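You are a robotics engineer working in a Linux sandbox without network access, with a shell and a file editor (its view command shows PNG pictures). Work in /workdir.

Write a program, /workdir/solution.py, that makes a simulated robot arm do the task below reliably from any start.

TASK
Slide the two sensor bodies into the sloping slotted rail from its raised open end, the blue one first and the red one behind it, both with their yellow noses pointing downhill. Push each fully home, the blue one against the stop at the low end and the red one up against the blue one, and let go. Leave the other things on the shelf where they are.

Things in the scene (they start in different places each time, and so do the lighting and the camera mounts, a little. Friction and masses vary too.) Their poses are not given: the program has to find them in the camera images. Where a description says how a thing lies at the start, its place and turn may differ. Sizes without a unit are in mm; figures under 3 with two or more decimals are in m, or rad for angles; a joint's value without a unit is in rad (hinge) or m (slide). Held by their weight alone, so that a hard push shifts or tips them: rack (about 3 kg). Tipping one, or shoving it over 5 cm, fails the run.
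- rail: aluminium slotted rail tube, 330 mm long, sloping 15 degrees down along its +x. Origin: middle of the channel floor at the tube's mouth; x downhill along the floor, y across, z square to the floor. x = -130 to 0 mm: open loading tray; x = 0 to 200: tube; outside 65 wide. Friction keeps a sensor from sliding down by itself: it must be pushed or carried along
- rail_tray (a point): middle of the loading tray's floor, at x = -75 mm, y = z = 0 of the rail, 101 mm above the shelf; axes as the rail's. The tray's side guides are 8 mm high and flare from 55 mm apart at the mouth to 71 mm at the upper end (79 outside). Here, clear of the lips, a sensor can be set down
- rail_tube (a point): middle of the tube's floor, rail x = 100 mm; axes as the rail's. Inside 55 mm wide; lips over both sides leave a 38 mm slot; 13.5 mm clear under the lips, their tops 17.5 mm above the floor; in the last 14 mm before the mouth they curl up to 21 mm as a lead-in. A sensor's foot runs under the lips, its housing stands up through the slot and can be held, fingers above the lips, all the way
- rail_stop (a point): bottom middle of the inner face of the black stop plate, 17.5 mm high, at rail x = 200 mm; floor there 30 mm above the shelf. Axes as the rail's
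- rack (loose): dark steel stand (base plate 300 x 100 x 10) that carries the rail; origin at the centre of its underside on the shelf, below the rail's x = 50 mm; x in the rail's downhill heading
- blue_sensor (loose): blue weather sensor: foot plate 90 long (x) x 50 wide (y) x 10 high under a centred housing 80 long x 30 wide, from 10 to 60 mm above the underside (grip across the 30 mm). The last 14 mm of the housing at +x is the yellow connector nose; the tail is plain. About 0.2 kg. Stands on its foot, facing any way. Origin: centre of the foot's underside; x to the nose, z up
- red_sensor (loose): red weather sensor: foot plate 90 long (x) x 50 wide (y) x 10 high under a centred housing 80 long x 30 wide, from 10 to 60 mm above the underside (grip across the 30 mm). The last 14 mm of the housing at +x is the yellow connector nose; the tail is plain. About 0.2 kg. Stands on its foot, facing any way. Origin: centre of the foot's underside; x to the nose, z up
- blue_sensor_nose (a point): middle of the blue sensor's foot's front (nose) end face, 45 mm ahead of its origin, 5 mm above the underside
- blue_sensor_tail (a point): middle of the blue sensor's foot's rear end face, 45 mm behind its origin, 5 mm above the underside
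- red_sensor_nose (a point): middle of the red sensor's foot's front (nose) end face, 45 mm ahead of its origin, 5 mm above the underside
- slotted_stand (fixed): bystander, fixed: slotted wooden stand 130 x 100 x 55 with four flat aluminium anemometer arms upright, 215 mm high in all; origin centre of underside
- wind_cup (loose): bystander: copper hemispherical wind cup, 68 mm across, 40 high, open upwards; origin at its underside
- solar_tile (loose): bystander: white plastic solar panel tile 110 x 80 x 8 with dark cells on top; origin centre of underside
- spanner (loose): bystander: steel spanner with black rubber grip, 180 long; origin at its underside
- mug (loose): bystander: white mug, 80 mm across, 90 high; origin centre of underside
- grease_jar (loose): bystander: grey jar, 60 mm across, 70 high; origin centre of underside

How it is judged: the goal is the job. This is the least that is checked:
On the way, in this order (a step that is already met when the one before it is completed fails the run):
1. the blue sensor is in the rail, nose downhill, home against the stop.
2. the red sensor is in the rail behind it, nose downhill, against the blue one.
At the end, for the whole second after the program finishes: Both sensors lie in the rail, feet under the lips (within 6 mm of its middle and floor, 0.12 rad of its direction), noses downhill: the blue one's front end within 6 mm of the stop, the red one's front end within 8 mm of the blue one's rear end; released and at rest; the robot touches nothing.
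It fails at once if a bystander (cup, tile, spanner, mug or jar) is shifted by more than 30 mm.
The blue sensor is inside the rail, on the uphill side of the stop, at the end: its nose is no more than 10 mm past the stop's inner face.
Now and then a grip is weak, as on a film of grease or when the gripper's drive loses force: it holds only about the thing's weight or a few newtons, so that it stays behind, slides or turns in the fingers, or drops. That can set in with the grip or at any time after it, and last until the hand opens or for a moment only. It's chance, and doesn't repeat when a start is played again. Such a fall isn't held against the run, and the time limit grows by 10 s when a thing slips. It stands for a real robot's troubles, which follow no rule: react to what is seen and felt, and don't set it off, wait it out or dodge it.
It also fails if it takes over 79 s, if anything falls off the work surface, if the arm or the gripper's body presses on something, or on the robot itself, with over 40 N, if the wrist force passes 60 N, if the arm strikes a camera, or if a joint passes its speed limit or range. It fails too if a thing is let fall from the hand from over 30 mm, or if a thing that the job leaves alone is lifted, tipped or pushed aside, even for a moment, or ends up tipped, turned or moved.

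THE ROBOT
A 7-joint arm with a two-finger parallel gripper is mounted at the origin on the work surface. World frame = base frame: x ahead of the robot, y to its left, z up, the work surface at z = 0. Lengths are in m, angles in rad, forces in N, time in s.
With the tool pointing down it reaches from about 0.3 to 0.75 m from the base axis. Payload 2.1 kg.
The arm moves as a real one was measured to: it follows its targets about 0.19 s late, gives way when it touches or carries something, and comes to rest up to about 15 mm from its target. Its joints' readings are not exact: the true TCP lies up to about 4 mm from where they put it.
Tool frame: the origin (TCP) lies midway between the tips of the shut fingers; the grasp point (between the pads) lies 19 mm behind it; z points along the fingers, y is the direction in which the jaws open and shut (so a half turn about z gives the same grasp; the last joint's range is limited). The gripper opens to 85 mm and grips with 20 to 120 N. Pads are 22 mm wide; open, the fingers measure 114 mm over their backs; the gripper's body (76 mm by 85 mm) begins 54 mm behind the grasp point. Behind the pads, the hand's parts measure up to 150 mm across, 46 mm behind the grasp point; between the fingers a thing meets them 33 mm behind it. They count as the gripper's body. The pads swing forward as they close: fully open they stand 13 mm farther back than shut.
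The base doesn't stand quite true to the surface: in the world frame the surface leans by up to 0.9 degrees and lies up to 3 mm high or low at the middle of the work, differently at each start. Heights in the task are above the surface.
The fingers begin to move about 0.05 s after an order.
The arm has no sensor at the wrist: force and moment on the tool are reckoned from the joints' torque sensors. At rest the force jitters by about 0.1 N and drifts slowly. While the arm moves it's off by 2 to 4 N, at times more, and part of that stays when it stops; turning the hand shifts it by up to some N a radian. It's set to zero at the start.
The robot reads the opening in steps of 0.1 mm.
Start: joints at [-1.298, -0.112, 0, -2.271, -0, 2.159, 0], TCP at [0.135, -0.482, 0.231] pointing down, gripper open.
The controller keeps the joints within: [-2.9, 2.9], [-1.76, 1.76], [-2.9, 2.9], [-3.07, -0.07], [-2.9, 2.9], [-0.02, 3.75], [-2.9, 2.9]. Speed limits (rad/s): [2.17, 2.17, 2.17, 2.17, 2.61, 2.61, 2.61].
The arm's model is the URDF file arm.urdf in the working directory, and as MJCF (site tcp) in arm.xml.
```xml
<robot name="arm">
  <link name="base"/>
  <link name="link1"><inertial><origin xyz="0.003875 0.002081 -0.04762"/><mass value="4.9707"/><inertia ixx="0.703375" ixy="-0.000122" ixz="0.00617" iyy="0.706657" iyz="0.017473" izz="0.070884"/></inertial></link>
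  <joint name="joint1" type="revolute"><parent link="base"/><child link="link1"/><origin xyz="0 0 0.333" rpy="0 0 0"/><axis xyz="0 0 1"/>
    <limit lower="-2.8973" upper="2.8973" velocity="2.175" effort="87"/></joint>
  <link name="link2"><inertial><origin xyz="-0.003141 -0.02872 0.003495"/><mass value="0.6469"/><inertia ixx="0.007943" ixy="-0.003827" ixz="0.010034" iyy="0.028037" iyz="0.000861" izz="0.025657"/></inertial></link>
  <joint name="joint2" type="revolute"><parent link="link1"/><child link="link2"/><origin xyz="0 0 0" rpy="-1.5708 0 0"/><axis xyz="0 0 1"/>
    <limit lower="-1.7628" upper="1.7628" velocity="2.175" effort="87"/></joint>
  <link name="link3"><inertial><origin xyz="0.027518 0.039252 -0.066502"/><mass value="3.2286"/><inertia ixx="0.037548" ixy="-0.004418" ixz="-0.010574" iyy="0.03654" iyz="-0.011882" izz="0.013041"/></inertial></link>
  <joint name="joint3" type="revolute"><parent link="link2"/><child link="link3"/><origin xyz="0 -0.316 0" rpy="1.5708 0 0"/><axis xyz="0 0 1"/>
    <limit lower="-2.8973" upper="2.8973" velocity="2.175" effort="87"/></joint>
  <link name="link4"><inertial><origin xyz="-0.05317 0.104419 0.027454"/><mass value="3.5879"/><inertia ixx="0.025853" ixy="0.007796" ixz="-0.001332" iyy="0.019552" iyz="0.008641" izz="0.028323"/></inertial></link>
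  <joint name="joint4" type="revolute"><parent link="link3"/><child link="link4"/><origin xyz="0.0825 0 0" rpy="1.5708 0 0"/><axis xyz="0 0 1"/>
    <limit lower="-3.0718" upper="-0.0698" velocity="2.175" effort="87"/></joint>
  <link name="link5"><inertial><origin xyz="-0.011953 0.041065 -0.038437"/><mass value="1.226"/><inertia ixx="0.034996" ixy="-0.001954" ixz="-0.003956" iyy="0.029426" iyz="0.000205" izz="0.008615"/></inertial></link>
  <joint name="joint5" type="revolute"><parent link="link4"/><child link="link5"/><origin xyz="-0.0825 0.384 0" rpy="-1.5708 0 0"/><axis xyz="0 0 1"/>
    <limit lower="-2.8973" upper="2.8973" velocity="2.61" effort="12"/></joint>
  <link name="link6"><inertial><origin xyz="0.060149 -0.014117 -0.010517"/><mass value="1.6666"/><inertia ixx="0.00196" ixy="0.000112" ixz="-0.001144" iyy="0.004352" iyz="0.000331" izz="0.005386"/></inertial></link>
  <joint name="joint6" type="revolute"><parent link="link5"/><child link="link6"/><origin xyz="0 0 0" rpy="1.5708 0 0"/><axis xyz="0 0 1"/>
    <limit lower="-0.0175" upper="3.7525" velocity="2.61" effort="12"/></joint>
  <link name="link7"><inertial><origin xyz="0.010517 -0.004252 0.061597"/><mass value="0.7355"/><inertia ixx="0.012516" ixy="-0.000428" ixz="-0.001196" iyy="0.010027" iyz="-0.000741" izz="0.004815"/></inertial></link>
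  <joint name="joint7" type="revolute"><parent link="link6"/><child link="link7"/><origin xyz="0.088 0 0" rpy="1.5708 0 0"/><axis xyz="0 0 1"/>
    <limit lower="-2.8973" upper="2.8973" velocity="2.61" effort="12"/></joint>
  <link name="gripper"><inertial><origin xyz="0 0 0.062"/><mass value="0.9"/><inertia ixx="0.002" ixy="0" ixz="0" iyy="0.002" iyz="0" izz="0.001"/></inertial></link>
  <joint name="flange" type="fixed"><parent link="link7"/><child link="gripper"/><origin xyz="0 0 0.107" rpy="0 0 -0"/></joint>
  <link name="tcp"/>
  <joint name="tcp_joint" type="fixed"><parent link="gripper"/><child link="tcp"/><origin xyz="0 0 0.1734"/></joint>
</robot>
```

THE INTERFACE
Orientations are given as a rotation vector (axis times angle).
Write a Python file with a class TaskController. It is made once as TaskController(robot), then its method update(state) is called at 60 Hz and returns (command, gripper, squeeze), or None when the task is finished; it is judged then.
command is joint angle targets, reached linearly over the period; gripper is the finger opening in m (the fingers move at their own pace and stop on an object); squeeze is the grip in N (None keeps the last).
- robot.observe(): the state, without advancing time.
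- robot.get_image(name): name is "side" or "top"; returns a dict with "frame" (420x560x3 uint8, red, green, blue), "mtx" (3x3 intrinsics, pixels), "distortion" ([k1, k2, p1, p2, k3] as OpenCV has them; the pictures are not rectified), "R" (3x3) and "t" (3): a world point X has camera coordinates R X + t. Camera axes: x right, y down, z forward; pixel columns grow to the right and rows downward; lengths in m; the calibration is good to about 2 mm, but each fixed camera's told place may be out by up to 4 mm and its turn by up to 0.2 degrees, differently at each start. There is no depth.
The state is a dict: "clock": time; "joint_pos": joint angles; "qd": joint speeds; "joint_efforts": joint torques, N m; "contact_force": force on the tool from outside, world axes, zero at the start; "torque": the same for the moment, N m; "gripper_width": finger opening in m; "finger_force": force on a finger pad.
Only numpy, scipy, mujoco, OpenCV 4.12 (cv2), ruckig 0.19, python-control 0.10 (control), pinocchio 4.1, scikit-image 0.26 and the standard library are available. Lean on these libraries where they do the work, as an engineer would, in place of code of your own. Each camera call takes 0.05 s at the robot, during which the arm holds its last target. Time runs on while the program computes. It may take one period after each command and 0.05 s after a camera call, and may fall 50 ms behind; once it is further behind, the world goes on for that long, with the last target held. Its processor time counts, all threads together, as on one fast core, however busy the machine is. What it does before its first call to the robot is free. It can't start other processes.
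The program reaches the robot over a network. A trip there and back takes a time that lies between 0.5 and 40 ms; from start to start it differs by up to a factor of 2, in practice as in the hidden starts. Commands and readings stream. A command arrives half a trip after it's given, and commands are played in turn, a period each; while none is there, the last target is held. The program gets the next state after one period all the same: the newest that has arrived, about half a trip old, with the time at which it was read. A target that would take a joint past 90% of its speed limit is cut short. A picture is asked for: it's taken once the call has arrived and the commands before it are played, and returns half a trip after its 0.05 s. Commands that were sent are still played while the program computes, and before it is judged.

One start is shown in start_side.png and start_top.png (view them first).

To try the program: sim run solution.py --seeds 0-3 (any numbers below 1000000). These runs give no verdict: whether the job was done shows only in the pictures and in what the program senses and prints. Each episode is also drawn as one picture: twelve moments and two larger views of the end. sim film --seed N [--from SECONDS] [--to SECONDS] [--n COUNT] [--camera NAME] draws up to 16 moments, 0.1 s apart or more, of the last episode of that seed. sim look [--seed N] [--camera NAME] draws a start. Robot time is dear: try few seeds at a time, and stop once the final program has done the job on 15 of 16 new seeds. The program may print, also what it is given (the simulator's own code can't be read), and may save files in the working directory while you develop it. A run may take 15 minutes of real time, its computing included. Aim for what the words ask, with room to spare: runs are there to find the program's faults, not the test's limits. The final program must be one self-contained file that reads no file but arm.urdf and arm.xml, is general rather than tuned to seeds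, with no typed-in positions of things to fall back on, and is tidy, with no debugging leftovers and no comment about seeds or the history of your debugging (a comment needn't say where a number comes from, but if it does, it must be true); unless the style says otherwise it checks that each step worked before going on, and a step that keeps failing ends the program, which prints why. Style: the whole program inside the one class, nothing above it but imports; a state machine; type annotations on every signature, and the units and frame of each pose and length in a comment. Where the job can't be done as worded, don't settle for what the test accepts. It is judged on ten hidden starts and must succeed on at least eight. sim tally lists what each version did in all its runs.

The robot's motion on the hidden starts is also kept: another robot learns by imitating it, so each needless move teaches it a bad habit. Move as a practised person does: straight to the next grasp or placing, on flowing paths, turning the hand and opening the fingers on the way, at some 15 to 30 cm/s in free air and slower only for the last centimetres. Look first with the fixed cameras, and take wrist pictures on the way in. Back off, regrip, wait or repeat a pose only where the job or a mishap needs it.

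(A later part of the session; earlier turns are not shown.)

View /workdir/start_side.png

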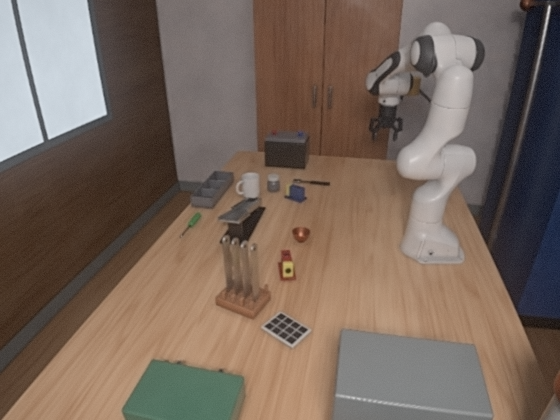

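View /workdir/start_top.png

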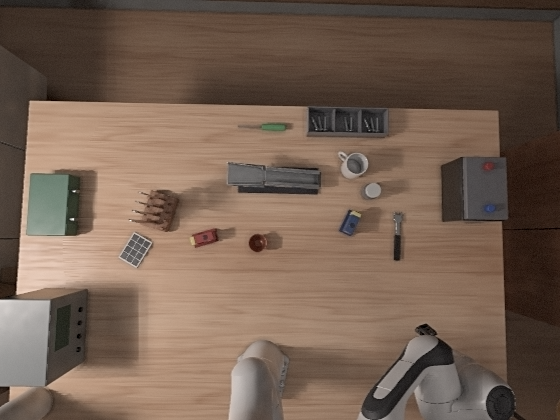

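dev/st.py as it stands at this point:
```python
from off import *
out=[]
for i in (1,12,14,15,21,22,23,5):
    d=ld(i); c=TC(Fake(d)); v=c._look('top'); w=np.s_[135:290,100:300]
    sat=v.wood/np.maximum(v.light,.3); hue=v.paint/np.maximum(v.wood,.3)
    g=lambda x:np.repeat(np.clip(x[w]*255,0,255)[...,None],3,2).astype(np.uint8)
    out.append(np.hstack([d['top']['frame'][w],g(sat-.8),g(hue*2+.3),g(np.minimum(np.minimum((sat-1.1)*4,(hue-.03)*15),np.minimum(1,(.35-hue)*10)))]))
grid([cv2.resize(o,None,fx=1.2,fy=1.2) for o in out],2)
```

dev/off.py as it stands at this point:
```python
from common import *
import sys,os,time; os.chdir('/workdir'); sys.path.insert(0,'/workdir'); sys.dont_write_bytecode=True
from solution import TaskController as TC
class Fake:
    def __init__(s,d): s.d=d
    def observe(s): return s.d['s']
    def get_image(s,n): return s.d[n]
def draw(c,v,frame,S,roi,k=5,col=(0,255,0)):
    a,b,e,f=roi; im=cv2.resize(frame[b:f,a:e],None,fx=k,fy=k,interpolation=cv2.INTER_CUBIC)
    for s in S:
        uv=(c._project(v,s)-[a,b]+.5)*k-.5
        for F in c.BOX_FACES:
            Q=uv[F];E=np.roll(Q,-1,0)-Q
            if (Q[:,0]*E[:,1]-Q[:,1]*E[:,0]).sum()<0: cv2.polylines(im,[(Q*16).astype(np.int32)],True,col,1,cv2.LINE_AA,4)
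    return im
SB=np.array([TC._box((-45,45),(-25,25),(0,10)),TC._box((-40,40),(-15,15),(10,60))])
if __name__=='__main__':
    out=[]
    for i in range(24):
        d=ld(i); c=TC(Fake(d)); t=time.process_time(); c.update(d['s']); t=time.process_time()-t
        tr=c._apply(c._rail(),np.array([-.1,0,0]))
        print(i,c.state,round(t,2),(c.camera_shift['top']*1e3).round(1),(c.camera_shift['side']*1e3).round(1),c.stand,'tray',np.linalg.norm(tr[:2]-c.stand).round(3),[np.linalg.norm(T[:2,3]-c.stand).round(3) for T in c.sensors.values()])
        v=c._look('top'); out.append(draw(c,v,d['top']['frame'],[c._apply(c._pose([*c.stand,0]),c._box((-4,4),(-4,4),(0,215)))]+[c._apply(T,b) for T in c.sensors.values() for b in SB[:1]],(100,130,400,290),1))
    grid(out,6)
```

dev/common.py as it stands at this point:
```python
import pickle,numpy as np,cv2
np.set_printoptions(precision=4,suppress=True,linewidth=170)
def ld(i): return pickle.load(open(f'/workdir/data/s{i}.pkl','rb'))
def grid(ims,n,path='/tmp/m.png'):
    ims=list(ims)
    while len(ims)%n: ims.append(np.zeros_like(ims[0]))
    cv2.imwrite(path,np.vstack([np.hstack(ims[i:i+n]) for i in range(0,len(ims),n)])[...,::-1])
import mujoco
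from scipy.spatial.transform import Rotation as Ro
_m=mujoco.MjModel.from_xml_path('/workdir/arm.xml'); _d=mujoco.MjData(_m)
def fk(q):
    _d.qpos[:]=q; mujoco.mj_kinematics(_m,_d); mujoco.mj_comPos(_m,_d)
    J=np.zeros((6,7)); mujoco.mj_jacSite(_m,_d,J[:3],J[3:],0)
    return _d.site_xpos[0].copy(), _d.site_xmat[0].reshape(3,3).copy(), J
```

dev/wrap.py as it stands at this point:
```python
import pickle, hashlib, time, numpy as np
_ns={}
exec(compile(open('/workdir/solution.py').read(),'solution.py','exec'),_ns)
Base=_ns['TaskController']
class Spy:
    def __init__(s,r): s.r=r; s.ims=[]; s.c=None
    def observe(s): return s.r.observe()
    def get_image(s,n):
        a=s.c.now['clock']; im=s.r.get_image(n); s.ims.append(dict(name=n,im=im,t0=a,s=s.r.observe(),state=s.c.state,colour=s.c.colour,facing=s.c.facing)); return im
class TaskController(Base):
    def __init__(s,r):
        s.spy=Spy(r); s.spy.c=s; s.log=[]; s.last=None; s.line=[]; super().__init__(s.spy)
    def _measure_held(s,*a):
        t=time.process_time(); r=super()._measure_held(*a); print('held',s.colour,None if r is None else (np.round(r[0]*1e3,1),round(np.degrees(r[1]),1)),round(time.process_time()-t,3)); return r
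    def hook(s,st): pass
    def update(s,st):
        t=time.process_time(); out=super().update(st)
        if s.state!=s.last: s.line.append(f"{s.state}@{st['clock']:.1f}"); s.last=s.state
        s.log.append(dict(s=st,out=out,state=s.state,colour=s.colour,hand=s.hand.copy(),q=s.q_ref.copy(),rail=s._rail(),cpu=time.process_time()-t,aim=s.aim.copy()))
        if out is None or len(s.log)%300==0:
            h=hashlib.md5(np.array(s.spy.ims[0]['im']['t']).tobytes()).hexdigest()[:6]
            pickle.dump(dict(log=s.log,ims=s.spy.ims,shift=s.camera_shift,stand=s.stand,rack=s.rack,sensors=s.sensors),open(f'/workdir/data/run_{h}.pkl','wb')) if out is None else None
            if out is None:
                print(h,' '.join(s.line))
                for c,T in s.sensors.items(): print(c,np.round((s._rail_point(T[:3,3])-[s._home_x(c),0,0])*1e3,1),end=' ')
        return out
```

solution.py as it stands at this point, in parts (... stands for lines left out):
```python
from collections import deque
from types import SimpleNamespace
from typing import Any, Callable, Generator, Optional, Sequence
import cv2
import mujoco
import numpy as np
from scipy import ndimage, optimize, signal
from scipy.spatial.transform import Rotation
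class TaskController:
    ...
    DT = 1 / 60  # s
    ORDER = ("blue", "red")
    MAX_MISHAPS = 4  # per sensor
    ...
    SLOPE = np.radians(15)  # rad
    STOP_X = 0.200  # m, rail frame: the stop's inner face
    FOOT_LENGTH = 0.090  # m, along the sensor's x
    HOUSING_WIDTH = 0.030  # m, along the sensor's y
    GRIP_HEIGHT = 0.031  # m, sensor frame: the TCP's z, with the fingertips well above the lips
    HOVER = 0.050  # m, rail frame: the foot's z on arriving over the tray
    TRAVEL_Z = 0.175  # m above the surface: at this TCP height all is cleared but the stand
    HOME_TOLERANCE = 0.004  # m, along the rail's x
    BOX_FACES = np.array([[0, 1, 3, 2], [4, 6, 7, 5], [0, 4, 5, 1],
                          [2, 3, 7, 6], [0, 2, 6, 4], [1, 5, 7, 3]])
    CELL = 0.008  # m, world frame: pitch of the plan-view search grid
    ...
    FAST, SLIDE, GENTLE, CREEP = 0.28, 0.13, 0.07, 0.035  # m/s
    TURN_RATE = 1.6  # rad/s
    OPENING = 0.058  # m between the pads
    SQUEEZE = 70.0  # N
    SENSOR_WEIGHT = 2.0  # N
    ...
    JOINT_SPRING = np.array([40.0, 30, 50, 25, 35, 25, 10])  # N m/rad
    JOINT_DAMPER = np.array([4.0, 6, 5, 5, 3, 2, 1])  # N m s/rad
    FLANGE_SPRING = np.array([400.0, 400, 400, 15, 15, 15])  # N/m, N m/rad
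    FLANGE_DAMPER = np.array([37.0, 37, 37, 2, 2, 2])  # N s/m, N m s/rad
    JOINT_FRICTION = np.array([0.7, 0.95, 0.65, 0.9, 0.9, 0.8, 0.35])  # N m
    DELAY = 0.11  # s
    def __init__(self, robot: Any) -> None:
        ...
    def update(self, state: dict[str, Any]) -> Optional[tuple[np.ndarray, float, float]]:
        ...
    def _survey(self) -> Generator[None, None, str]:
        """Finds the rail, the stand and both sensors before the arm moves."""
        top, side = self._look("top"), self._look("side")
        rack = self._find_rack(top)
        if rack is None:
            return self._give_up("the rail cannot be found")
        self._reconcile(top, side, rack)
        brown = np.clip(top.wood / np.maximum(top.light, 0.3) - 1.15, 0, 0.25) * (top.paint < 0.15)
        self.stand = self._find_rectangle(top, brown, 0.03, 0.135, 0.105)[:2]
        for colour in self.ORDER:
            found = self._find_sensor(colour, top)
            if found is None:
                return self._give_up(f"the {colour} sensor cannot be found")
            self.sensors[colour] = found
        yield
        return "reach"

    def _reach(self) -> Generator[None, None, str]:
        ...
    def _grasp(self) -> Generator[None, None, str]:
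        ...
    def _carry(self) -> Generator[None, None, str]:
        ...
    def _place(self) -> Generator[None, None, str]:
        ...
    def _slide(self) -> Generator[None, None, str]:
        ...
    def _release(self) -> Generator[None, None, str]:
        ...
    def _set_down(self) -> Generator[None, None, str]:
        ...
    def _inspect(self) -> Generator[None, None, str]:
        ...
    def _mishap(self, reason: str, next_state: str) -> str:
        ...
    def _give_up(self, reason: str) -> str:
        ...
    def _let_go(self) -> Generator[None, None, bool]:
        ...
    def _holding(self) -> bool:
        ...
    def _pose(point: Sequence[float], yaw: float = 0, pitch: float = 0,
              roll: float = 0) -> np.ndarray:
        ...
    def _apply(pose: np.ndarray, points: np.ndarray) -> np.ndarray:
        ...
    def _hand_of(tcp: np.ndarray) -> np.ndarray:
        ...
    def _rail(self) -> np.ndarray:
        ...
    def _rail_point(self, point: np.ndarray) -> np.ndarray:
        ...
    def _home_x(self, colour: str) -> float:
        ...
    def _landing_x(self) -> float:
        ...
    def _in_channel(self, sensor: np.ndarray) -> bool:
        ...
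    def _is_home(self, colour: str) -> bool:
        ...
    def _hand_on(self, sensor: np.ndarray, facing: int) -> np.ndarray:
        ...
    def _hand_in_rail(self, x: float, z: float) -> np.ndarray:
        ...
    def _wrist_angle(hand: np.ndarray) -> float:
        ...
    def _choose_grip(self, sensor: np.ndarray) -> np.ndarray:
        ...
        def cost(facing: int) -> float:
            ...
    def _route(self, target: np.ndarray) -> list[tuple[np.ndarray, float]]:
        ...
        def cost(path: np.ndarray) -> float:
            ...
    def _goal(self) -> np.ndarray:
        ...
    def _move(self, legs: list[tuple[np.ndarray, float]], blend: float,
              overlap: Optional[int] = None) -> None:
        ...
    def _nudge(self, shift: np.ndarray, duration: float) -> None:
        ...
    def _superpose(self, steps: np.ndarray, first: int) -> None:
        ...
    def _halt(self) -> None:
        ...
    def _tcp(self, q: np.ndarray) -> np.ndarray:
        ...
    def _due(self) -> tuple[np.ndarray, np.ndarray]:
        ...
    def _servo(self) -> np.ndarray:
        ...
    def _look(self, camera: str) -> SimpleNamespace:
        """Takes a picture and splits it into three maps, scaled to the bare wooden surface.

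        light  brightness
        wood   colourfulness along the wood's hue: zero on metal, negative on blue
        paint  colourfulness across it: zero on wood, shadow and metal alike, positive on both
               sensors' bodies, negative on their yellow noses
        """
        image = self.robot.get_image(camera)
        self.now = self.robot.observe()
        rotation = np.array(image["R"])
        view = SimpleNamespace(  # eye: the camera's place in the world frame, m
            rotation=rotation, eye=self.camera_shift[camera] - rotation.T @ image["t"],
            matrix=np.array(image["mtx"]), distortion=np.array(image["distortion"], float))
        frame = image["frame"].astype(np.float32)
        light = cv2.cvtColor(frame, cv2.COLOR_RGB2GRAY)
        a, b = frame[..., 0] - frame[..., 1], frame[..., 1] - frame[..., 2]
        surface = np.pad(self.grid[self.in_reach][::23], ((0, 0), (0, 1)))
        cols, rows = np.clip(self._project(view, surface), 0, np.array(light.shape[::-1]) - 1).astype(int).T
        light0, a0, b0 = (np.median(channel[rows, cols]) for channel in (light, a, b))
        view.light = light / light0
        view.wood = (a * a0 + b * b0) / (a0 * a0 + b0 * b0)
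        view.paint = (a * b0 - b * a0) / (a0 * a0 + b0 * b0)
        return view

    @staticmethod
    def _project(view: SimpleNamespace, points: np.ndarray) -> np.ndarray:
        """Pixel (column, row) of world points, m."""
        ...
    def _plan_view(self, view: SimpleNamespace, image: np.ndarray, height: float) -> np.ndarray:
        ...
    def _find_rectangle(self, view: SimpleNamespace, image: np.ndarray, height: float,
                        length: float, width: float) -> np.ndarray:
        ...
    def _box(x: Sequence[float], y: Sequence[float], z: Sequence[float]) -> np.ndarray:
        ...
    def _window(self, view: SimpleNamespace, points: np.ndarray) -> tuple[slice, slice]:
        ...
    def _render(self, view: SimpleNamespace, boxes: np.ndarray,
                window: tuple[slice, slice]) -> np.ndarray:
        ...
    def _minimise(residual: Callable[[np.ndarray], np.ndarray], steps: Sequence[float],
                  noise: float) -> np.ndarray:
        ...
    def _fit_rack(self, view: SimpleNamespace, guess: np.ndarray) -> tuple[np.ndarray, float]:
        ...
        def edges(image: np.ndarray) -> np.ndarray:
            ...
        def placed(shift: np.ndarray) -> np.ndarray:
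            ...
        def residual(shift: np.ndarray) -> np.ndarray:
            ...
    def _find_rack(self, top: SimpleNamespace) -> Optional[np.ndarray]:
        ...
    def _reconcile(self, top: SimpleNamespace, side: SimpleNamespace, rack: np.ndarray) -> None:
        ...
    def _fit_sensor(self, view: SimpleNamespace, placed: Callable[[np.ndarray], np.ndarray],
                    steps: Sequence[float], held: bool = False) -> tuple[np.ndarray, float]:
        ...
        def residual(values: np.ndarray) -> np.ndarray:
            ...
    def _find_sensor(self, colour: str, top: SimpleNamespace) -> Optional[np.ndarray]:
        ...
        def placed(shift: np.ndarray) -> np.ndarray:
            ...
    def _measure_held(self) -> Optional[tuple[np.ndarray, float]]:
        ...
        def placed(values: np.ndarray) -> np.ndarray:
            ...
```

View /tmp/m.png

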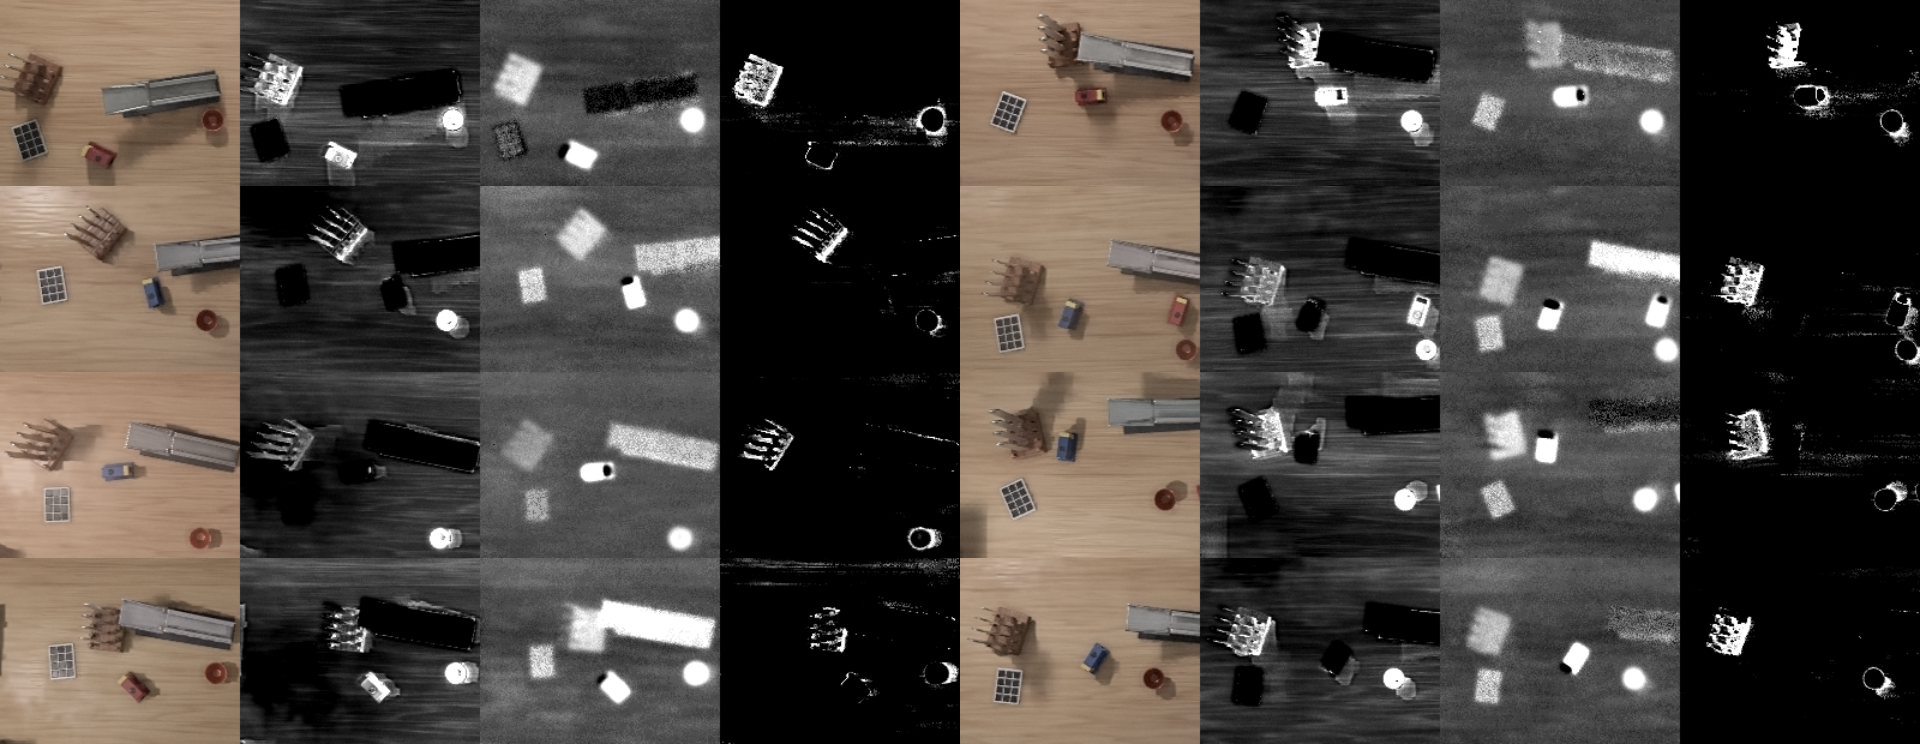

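```bash
cd /workdir; python3 - <<'E'
s=open('solution.py').read()
s=s.replace("""np.clip(top.wood / np.maximum(top.light, 0.3) - 1.15, 0, 0.25) * (top.paint < 0.15)""","""np.clip(14 * top.paint / np.maximum(top.wood, 0.3) - 0.7, 0, 1) * (top.wood > 0.7 * top.light)""")
s=s.replace("""        view.paint = (a * b0 - b * a0) / (a0 * a0 + b0 * b0)
""","""        view.paint = (a * b0 - b * a0) / (a0 * a0 + b0 * b0)
        whiteness = cv2.blur(view.light, (3, 3)) - view.wood
        white = (whiteness[rows, cols] > 0.5) & (np.abs(view.wood[rows, cols]) < 0.35)
        if white.any():  # take out the lamps' colour cast
            view.paint -= whiteness * np.median(view.paint[rows, cols][white] / whiteness[rows, cols][white])
""").replace("[::23]","[::7]")
open('solution.py','w').write(s)
E
cd dev; python3 st.py; cp /tmp/m.png /tmp/m2.png; OMP_NUM_THREADS=1 python3 off.py | cut -d']' -f3-
```

View /tmp/m.png

View /tmp/m2.png

```text
 [0.612 0.342] tray 0.211 [np.float64(0.588), np.float64(0.249)]
 [0.564 0.486] tray 0.259 [np.float64(0.708), np.float64(0.294)]
 [0.636 0.302] tray 0.203 [np.float64(0.551), np.float64(0.194)]
 [0.692 0.302] tray 0.189 [np.float64(0.606), np.float64(0.256)]
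 [0.668 0.382] tray 0.237 [np.float64(0.582), np.float64(0.2)]
 [0.58 0.47] tray 0.407 [np.float64(0.275), np.float64(0.705)]
 [0.644 0.326] tray 0.221 [np.float64(0.263), np.float64(0.716)]
 [0.66  0.326] tray 0.199 [np.float64(0.593), np.float64(0.213)]
 [0.54  0.462] tray 0.292 [np.float64(0.32), np.float64(0.811)]
 [0.588 0.382] tray 0.359 [np.float64(0.171), np.float64(0.761)]
 [0.628 0.382] tray 0.207 [np.float64(0.591), np.float64(0.268)]
 [0.564 0.454] tray 0.276 [np.float64(0.138), np.float64(0.711)]
 [0.652 0.318] tray 0.097 [np.float64(0.643), np.float64(0.171)]
 [0.604 0.414] tray 0.204 [np.float64(0.524), np.float64(0.169)]
 [0.676 0.334] tray 0.226 [np.float64(0.236), np.float64(0.528)]
 [0.54  0.446] tray 0.332 [np.float64(0.185), np.float64(0.498)]
 [0.532 0.358] tray 0.239 [np.float64(0.584), np.float64(0.194)]
 [0.644 0.326] tray 0.252 [np.float64(0.211), np.float64(0.72)]
 [0.604 0.374] tray 0.209 [np.float64(0.227), np.float64(0.682)]
 [0.66  0.334] tray 0.218 [np.float64(0.325), np.float64(0.65)]
 [0.548 0.374] tray 0.309 [np.float64(0.305), np.float64(0.709)]
 [0.556 0.47 ] tray 0.29 [np.float64(0.224), np.float64(0.727)]
 [0.596 0.43 ] tray 0.304 [np.float64(0.126), np.float64(0.596)]
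 [0.596 0.326] tray 0.105 [np.float64(0.498), np.float64(0.198)]
```

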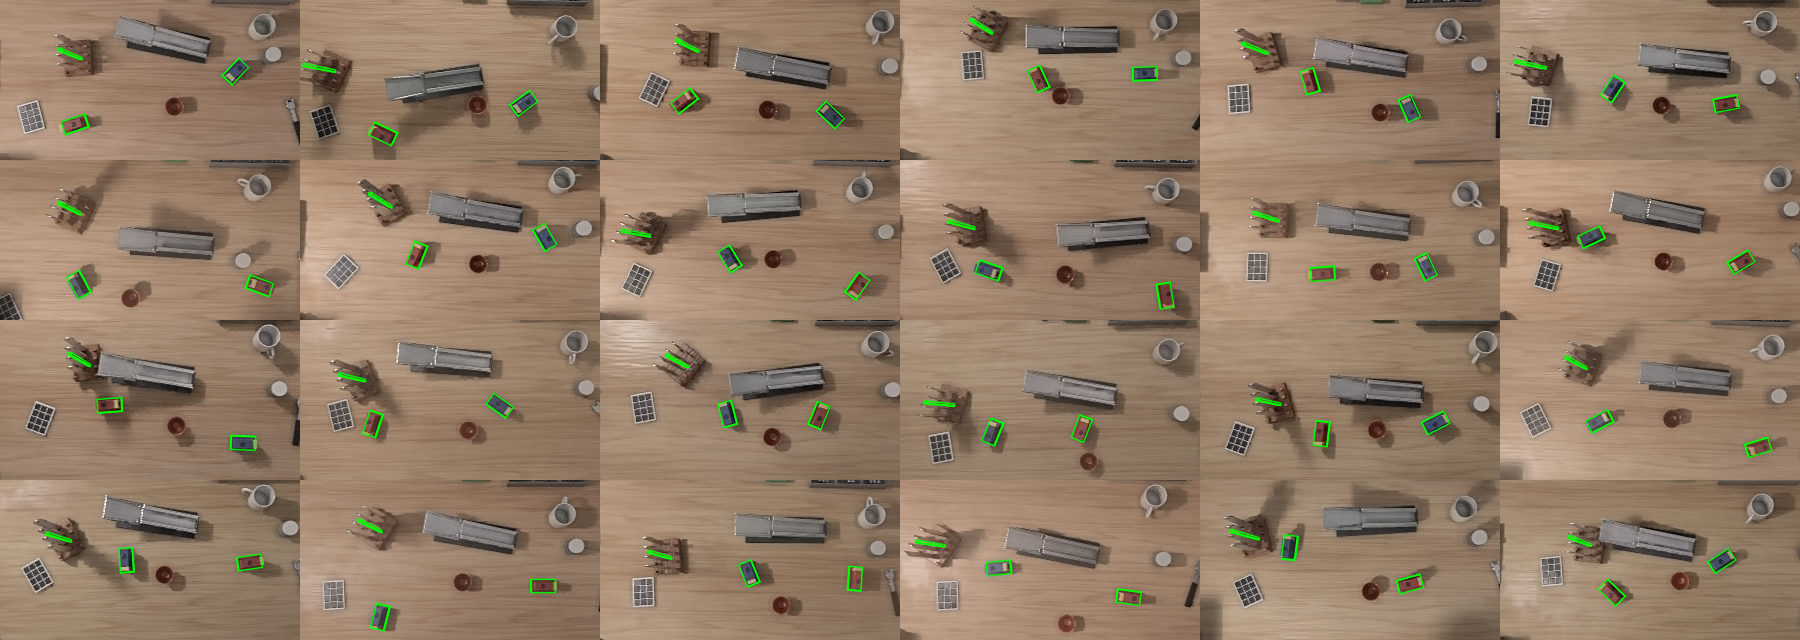

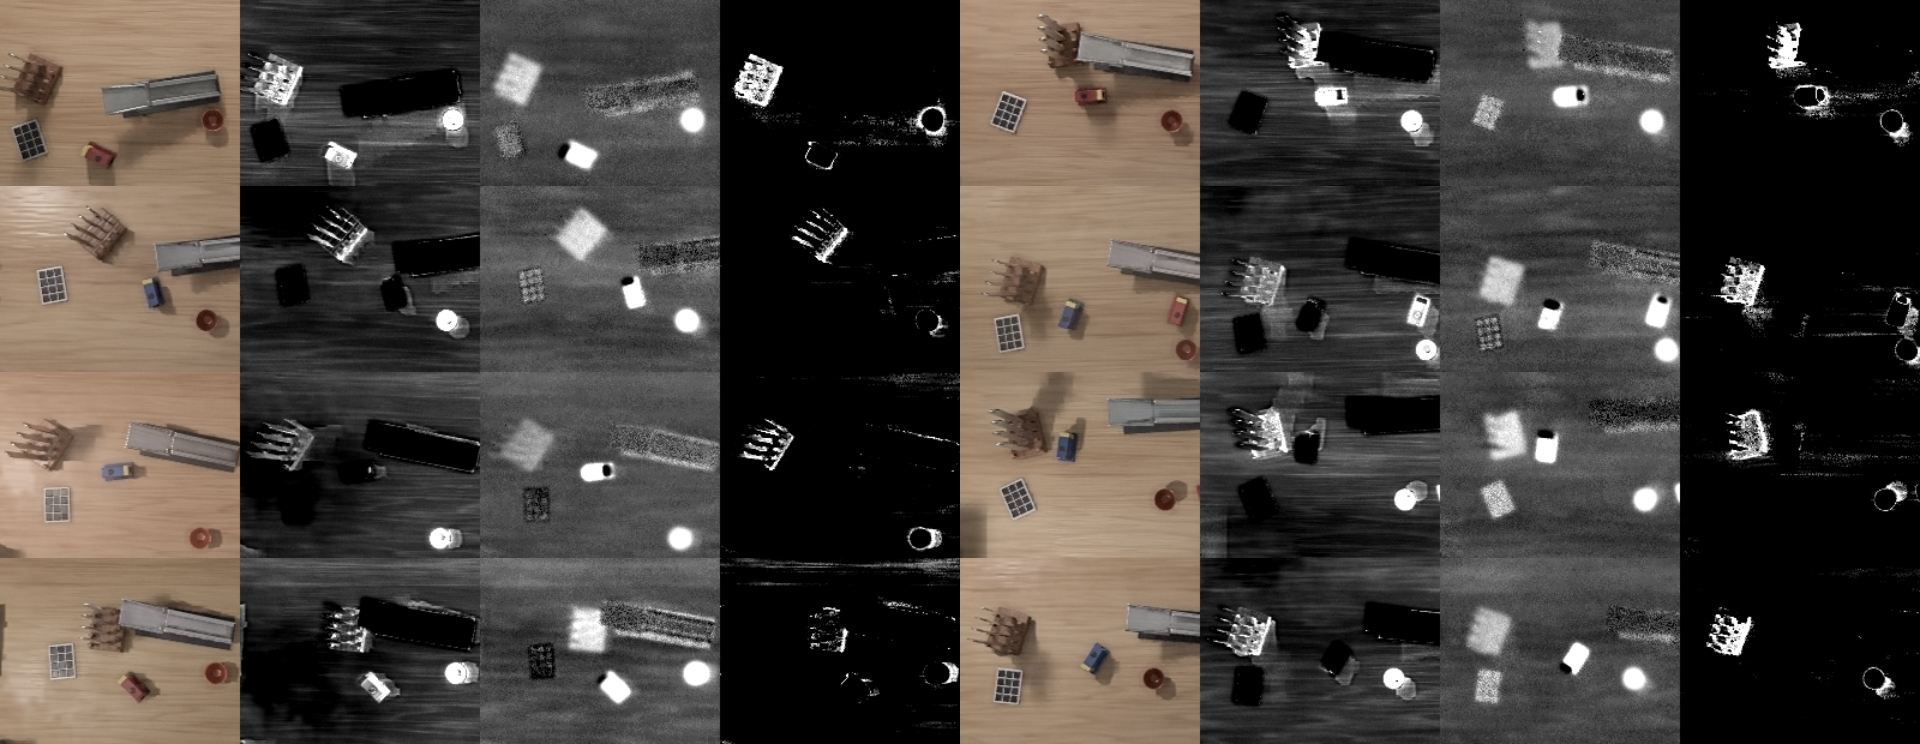

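```bash
cd /workdir; sim run dev/wrap.py --seeds 0-1
```

```text
seed 0: ran (27.99 s, 0.44 s of it while the program computed)
  peaks (forces smoothed over 0.04 s; joint_speed as a share of its limit): {'wrist_N': 13.4, 'joint_speed': 0.52}
  printed:
    held blue None 0.03
    11.4 s, blue sensor: it was not felt to reach its stop.
    held red (array([ 0. ,  1.9, -1.6]), np.float64(0.9)) 0.038
    24.4 s, red sensor: it was not felt to reach its stop.
    Both sensors are home.
    cc1451 survey@0.0 reach@0.5 grasp@3.7 carry@3.9 place@6.5 slide@7.5 inspect@11.4 reach@13.5 grasp@16.5 carry@16.8 place@20.2 slide@21.3 inspect@24.4 done@26.5
    blue [ 1.5 -0.4  0. ] red [-0.1 -0.5  0. ] 
seed 1: ran (26.31 s, 0.38 s of it while the program computed)
  peaks (forces smoothed over 0.04 s; joint_speed as a share of its limit): {'wrist_N': 7.1, 'joint_speed': 0.56}
  printed:
    held blue (array([ 0. ,  0.2, -5.8]), np.float64(-5.6)) 0.04
    11.3 s, blue sensor: it was not felt to reach its stop.
    held red (array([ 0. , -1.1, -3.2]), np.float64(1.1)) 0.041
    23.0 s, red sensor: it was not felt to reach its stop.
    Both sensors are home.
    4660eb survey@0.0 reach@0.4 grasp@3.3 carry@3.6 place@6.4 slide@7.4 inspect@11.3 reach@13.2 grasp@15.8 carry@16.1 place@18.8 slide@19.9 inspect@23.0 done@24.9
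    blue [5.2 3.8 0. ] red [ 4.3  2.2 -0. ] 
seed 0 drawn, picture: /workdir/pics/film_28_0.png
seed 1 drawn, picture: /workdir/pics/film_28_1.png
2 run
```

View /workdir/pics/film_28_0.png

```bash
cd /workdir/dev; cat > pl.py <<'E'
from off import *
import matplotlib; matplotlib.use('Agg'); import matplotlib.pyplot as plt
hs=sys.argv[1:]
fig,ax=plt.subplots(6,len(hs),figsize=(19,14),squeeze=False,sharex='col')
for k,h in enumerate(hs):
    D=pickle.load(open(f'data/run_{h}.pkl','rb')); L=D['log'][1:-1]; t=np.array([l['s']['clock'] for l in L]); Rl=L[-1]['rail']; Ri=np.linalg.inv(Rl)
    fq=[fk(l['s']['joint_pos']) for l in L]; p=TC._apply(Ri,np.array([f[0] for f in fq])); r=TC._apply(Ri,np.array([l['hand'][:3] for l in L]))
    rd=np.array([np.interp(t-.11,t,r[:,j]) for j in range(3)]).T; qr=np.array([l['q'] for l in L]); qd=np.array([np.interp(t-.11,t,qr[:,j]) for j in range(7)]).T
    a=ax[:,k]; a[0].plot(t,(p-[0,0,.031])*1e3); a[0].set_ylim(-110,190); a[1].plot(t,(p-rd)*1e3); a[1].set_ylim(-12,12)
    a[2].plot(t,np.array([l['s']['contact_force'] for l in L])@Rl[:3,:3]); a[3].plot(t,[Ro.from_matrix(f[1]@fk(b)[1].T).as_rotvec(degrees=True)@Rl[:3,:3] for f,b in zip(fq,qd)]); a[3].set_ylim(-2,2)
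    a[4].plot(t,[[l['s']['gripper_width']*1e3,l['s']['finger_force']] for l in L]); a[5].plot(t[1:],np.linalg.norm(np.diff(p,axis=0),axis=1)/np.diff(t))
    for i in range(1,len(L)):
        if L[i]['state']!=L[i-1]['state']:
            for x in a: x.axvline(t[i],c='k',lw=.5)
    for x in a: x.grid()
    print(np.percentile([l['cpu'] for l in L],[50,99,100]))
plt.tight_layout(); plt.savefig('/tmp/m.png',dpi=100)
E
cat > held.py <<'E'
from off import *
out=[]
for h in sys.argv[1:]:
    D=pickle.load(open(f'data/run_{h}.pkl','rb'))
    for I in D['ims']:
        if I['state']=='place' and I['name']=='side':
            c=TC(Fake({'s':I['s'],'side':I['im']})); c.camera_shift=D['shift']; c.rack=D['rack']; c.facing=I['facing']; c.colour=I['colour']
            o=c._fit_sensor; res=[]
            def f(v,pl,*a,**k):
                r=o(v,pl,*a,**k); res[:]=[v,pl(r[0]),r]; return r
            c._fit_sensor=f; c._measure_held(); v,T,r=res; print(h,I['colour'],(r[0]*([1e3]*(len(r[0])-1)+[57.3])).round(1),round(r[1],2),I['s']['clock']-I['t0'])
            u=c._project(v,T[:3,3]).astype(int); roi=(u[0]-25,u[1]-35,u[0]+25,u[1]+20)
            g=np.repeat(np.clip(128+v.paint*150,0,255)[...,None],3,2).astype(np.uint8)
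            out+=[draw(c,v,I['im']['frame'],[],roi,6),draw(c,v,g,c._apply(T,SB),roi,6)]
grid(out,min(len(out),6) if len(out)>8 else 4,'/tmp/m2.png')
E
python3 pl.py cc1451 4660eb; python3 held.py cc1451 4660eb
```

View /tmp/m.png

View /tmp/m2.png

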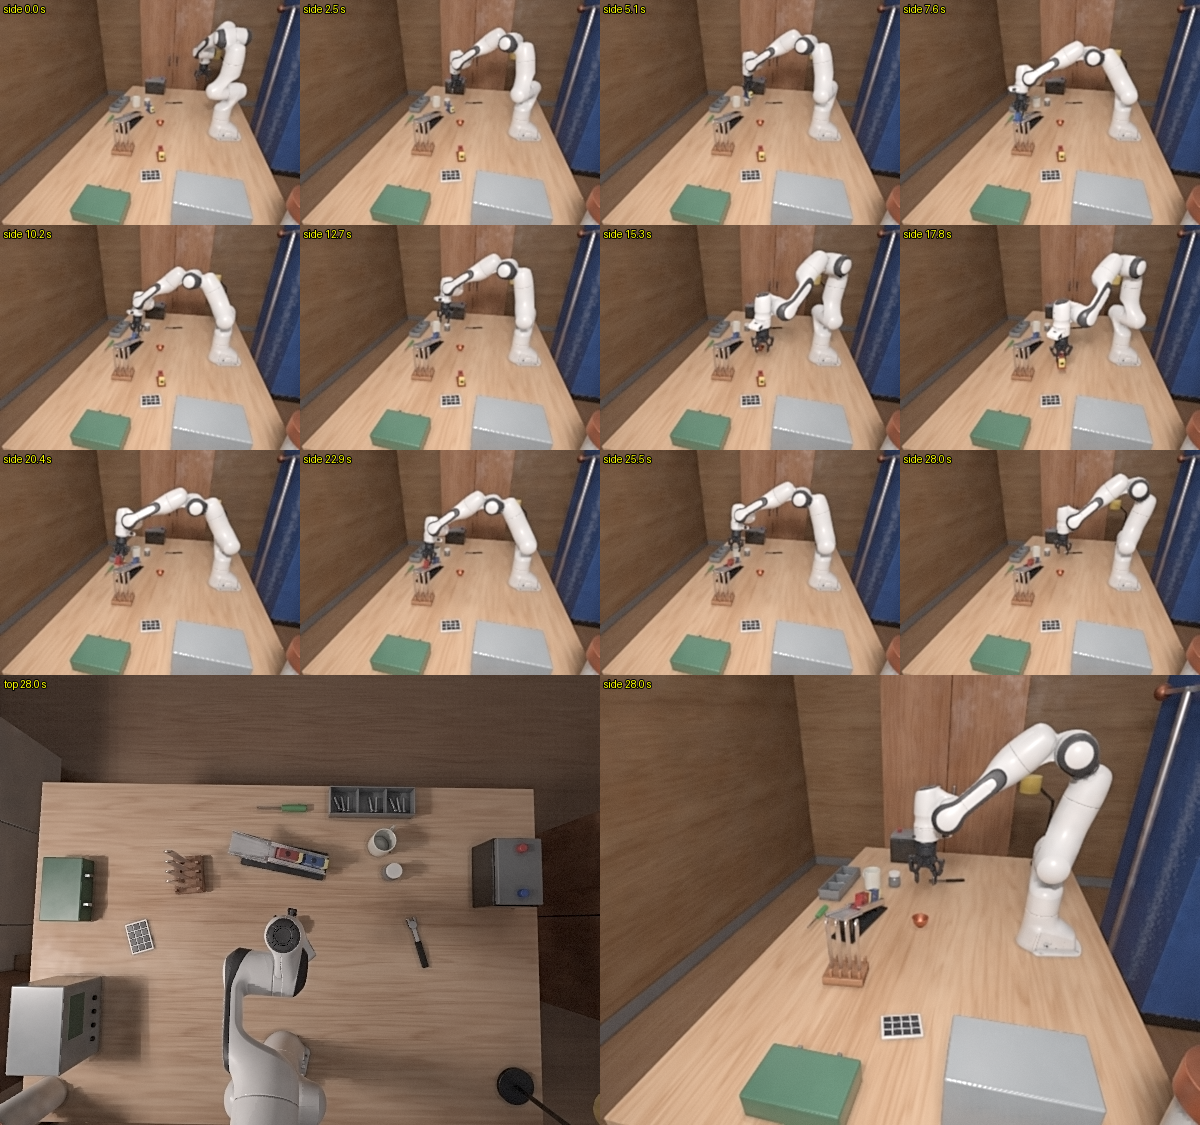

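```text
[0.     0.0021 0.0736]
[0.     0.0022 0.06  ]
cc1451 blue [ 3.6 -6.7  0.1] 0.47 0.07499999999999929
cc1451 red [ 1.9 -1.6  0.9] 0.81 0.07500000000000284
4660eb blue [ 0.2 -5.8 -5.6] 0.76 0.06669999999999998
4660eb red [-1.1 -3.2  1.1] 0.96 0.06670000000000087
```

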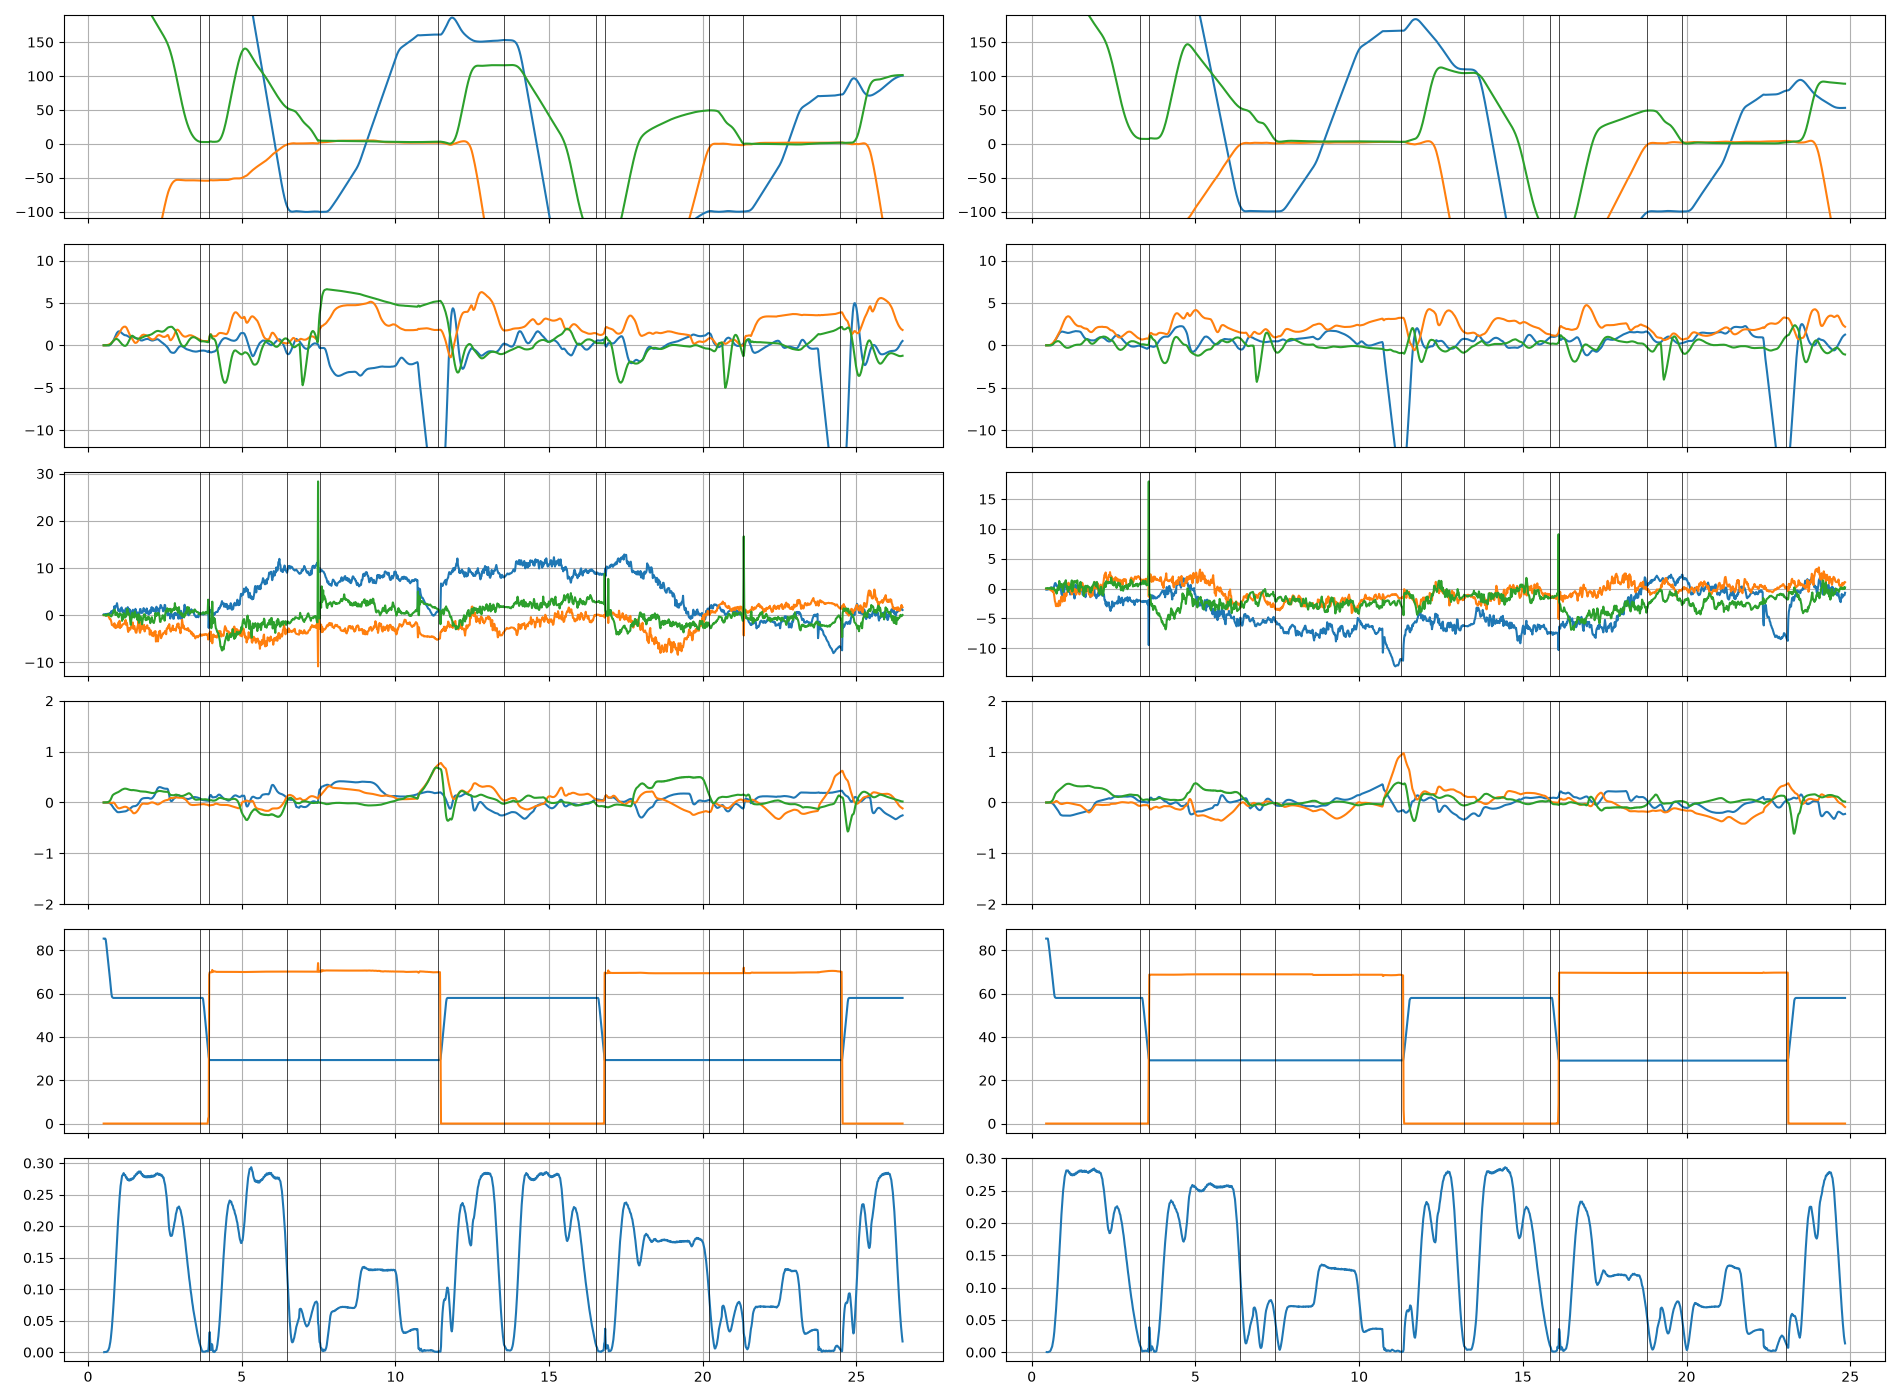

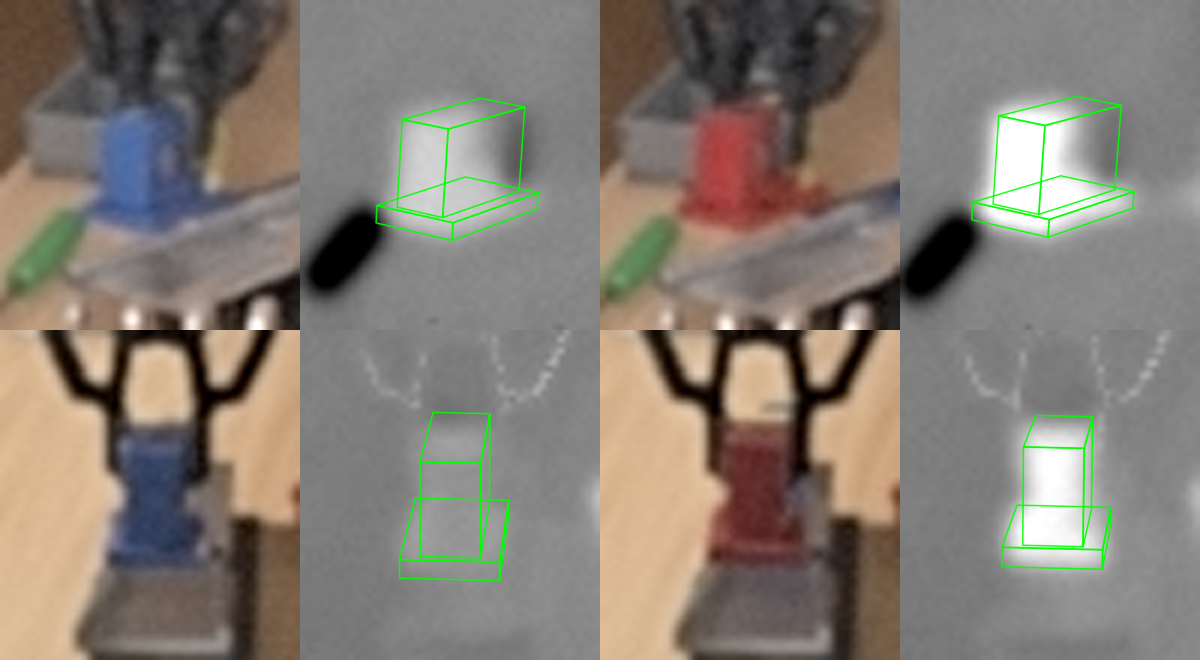

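```bash
cd /workdir/dev; cat > rk.py <<'E'
from off import *
out=[]
for h in sys.argv[1:]:
    D=pickle.load(open(f'data/run_{h}.pkl','rb')); R0=None
    for I in D['ims']:
        if I['name']=='top':
            c=TC(Fake({'s':I['s'],'top':I['im']})); c.camera_shift=D['shift']; v=c._look('top'); T,q=c._fit_rack(v,D['rack'] if R0 is None else R0)
            if R0 is None: R0=T
            X=np.linalg.inv(R0)@T; print(h,I['state'],round(I['t0'],1),(X[:2,3]*1e3).round(1),round(np.degrees(X[1,0]),2),round(q,2))
    u=c._project(v,T[:3,3]).astype(int); out.append(cv2.resize(I['im']['frame'][u[1]-30:u[1]+22,u[0]-60:u[0]+55],None,fx=4,fy=4,interpolation=cv2.INTER_CUBIC))
grid(out,min(4,len(out)),'/tmp/m2.png')
E
cat > fr.py <<'E'
from off import *
import common
from scipy.signal import savgol_filter as sg
m,d=common._m,common._d; m.opt.gravity[:]=0
for h in sys.argv[1:]:
    L=pickle.load(open(f'data/run_{h}.pkl','rb'))['log'][1:-1]; t=np.array([l['s']['clock'] for l in L]); q=np.array([l['s']['joint_pos'] for l in L]); qd=np.array([l['s']['qd'] for l in L]); qc=np.array([l['out'][0] for l in L])
    qdd=sg(qd,9,2,deriv=1,delta=1/60,axis=0); ok=np.array([l['state'] in('reach',) for l in L]); best=[]
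    for dl in (.09,.1,.11,.12,.13):
        c=np.array([np.interp(t-dl,t,qc[:,j]) for j in range(7)]).T; F=[]
        for k in np.where(ok)[0]:
            d.qpos[:]=q[k];d.qvel[:]=qd[k];mujoco.mj_forward(m,d);r=np.zeros(7);mujoco.mj_mulM(m,d,r,qdd[k]);J=np.zeros((6,7));mujoco.mj_jacBody(m,d,J[:3],J[3:],8);e=c[k]-q[k]
            F.append(TC.JOINT_SPRING*e-TC.JOINT_DAMPER*qd[k]+J.T@(TC.FLANGE_SPRING*(J@e)-TC.FLANGE_DAMPER*(J@qd[k]))-r-d.qfrc_bias)
        F=np.array(F);V=qd[ok];X=[];E=0
        for j in range(7):
            mv=abs(V[:,j])>.02;A=np.c_[np.sign(V[mv,j]),np.ones(mv.sum())];x=np.linalg.lstsq(A,F[mv,j],rcond=None)[0];X.append(x);E+=np.std(A@x-F[mv,j])**2
        best.append((E,dl,np.array(X).T.round(2)))
    b=min(best,key=lambda b:b[0]);print(h,round(b[0],3),b[1],*b[2])
E
python3 rk.py cc1451 4660eb; python3 fr.py cc1451 4660eb
```

View /tmp/m2.png

```text
cc1451 survey 0.0 [-0.  0.] -0.0 0.82
cc1451 inspect 13.5 [-0.6  0.4] -0.03 0.72
cc1451 inspect 26.5 [1.6 0.7] 0.22 0.59
4660eb survey 0.0 [0. 0.] -0.0 0.75
4660eb inspect 13.2 [-0.2  0.1] -0.01 0.61
4660eb inspect 24.9 [6.3 0.4] 0.83 0.45
cc1451 0.389 0.11 [0.58 1.27 0.55 0.83 0.93 0.8  0.38] [ 0.58 -0.13 -0.37 -0.39  0.03 -0.18  0.05]
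4660eb 0.374 0.1 [0.63 1.13 0.65 0.83 0.94 0.31 0.24] [ 0.63 -0.11 -0.31 -0.44  0.04  0.31  0.24]
```

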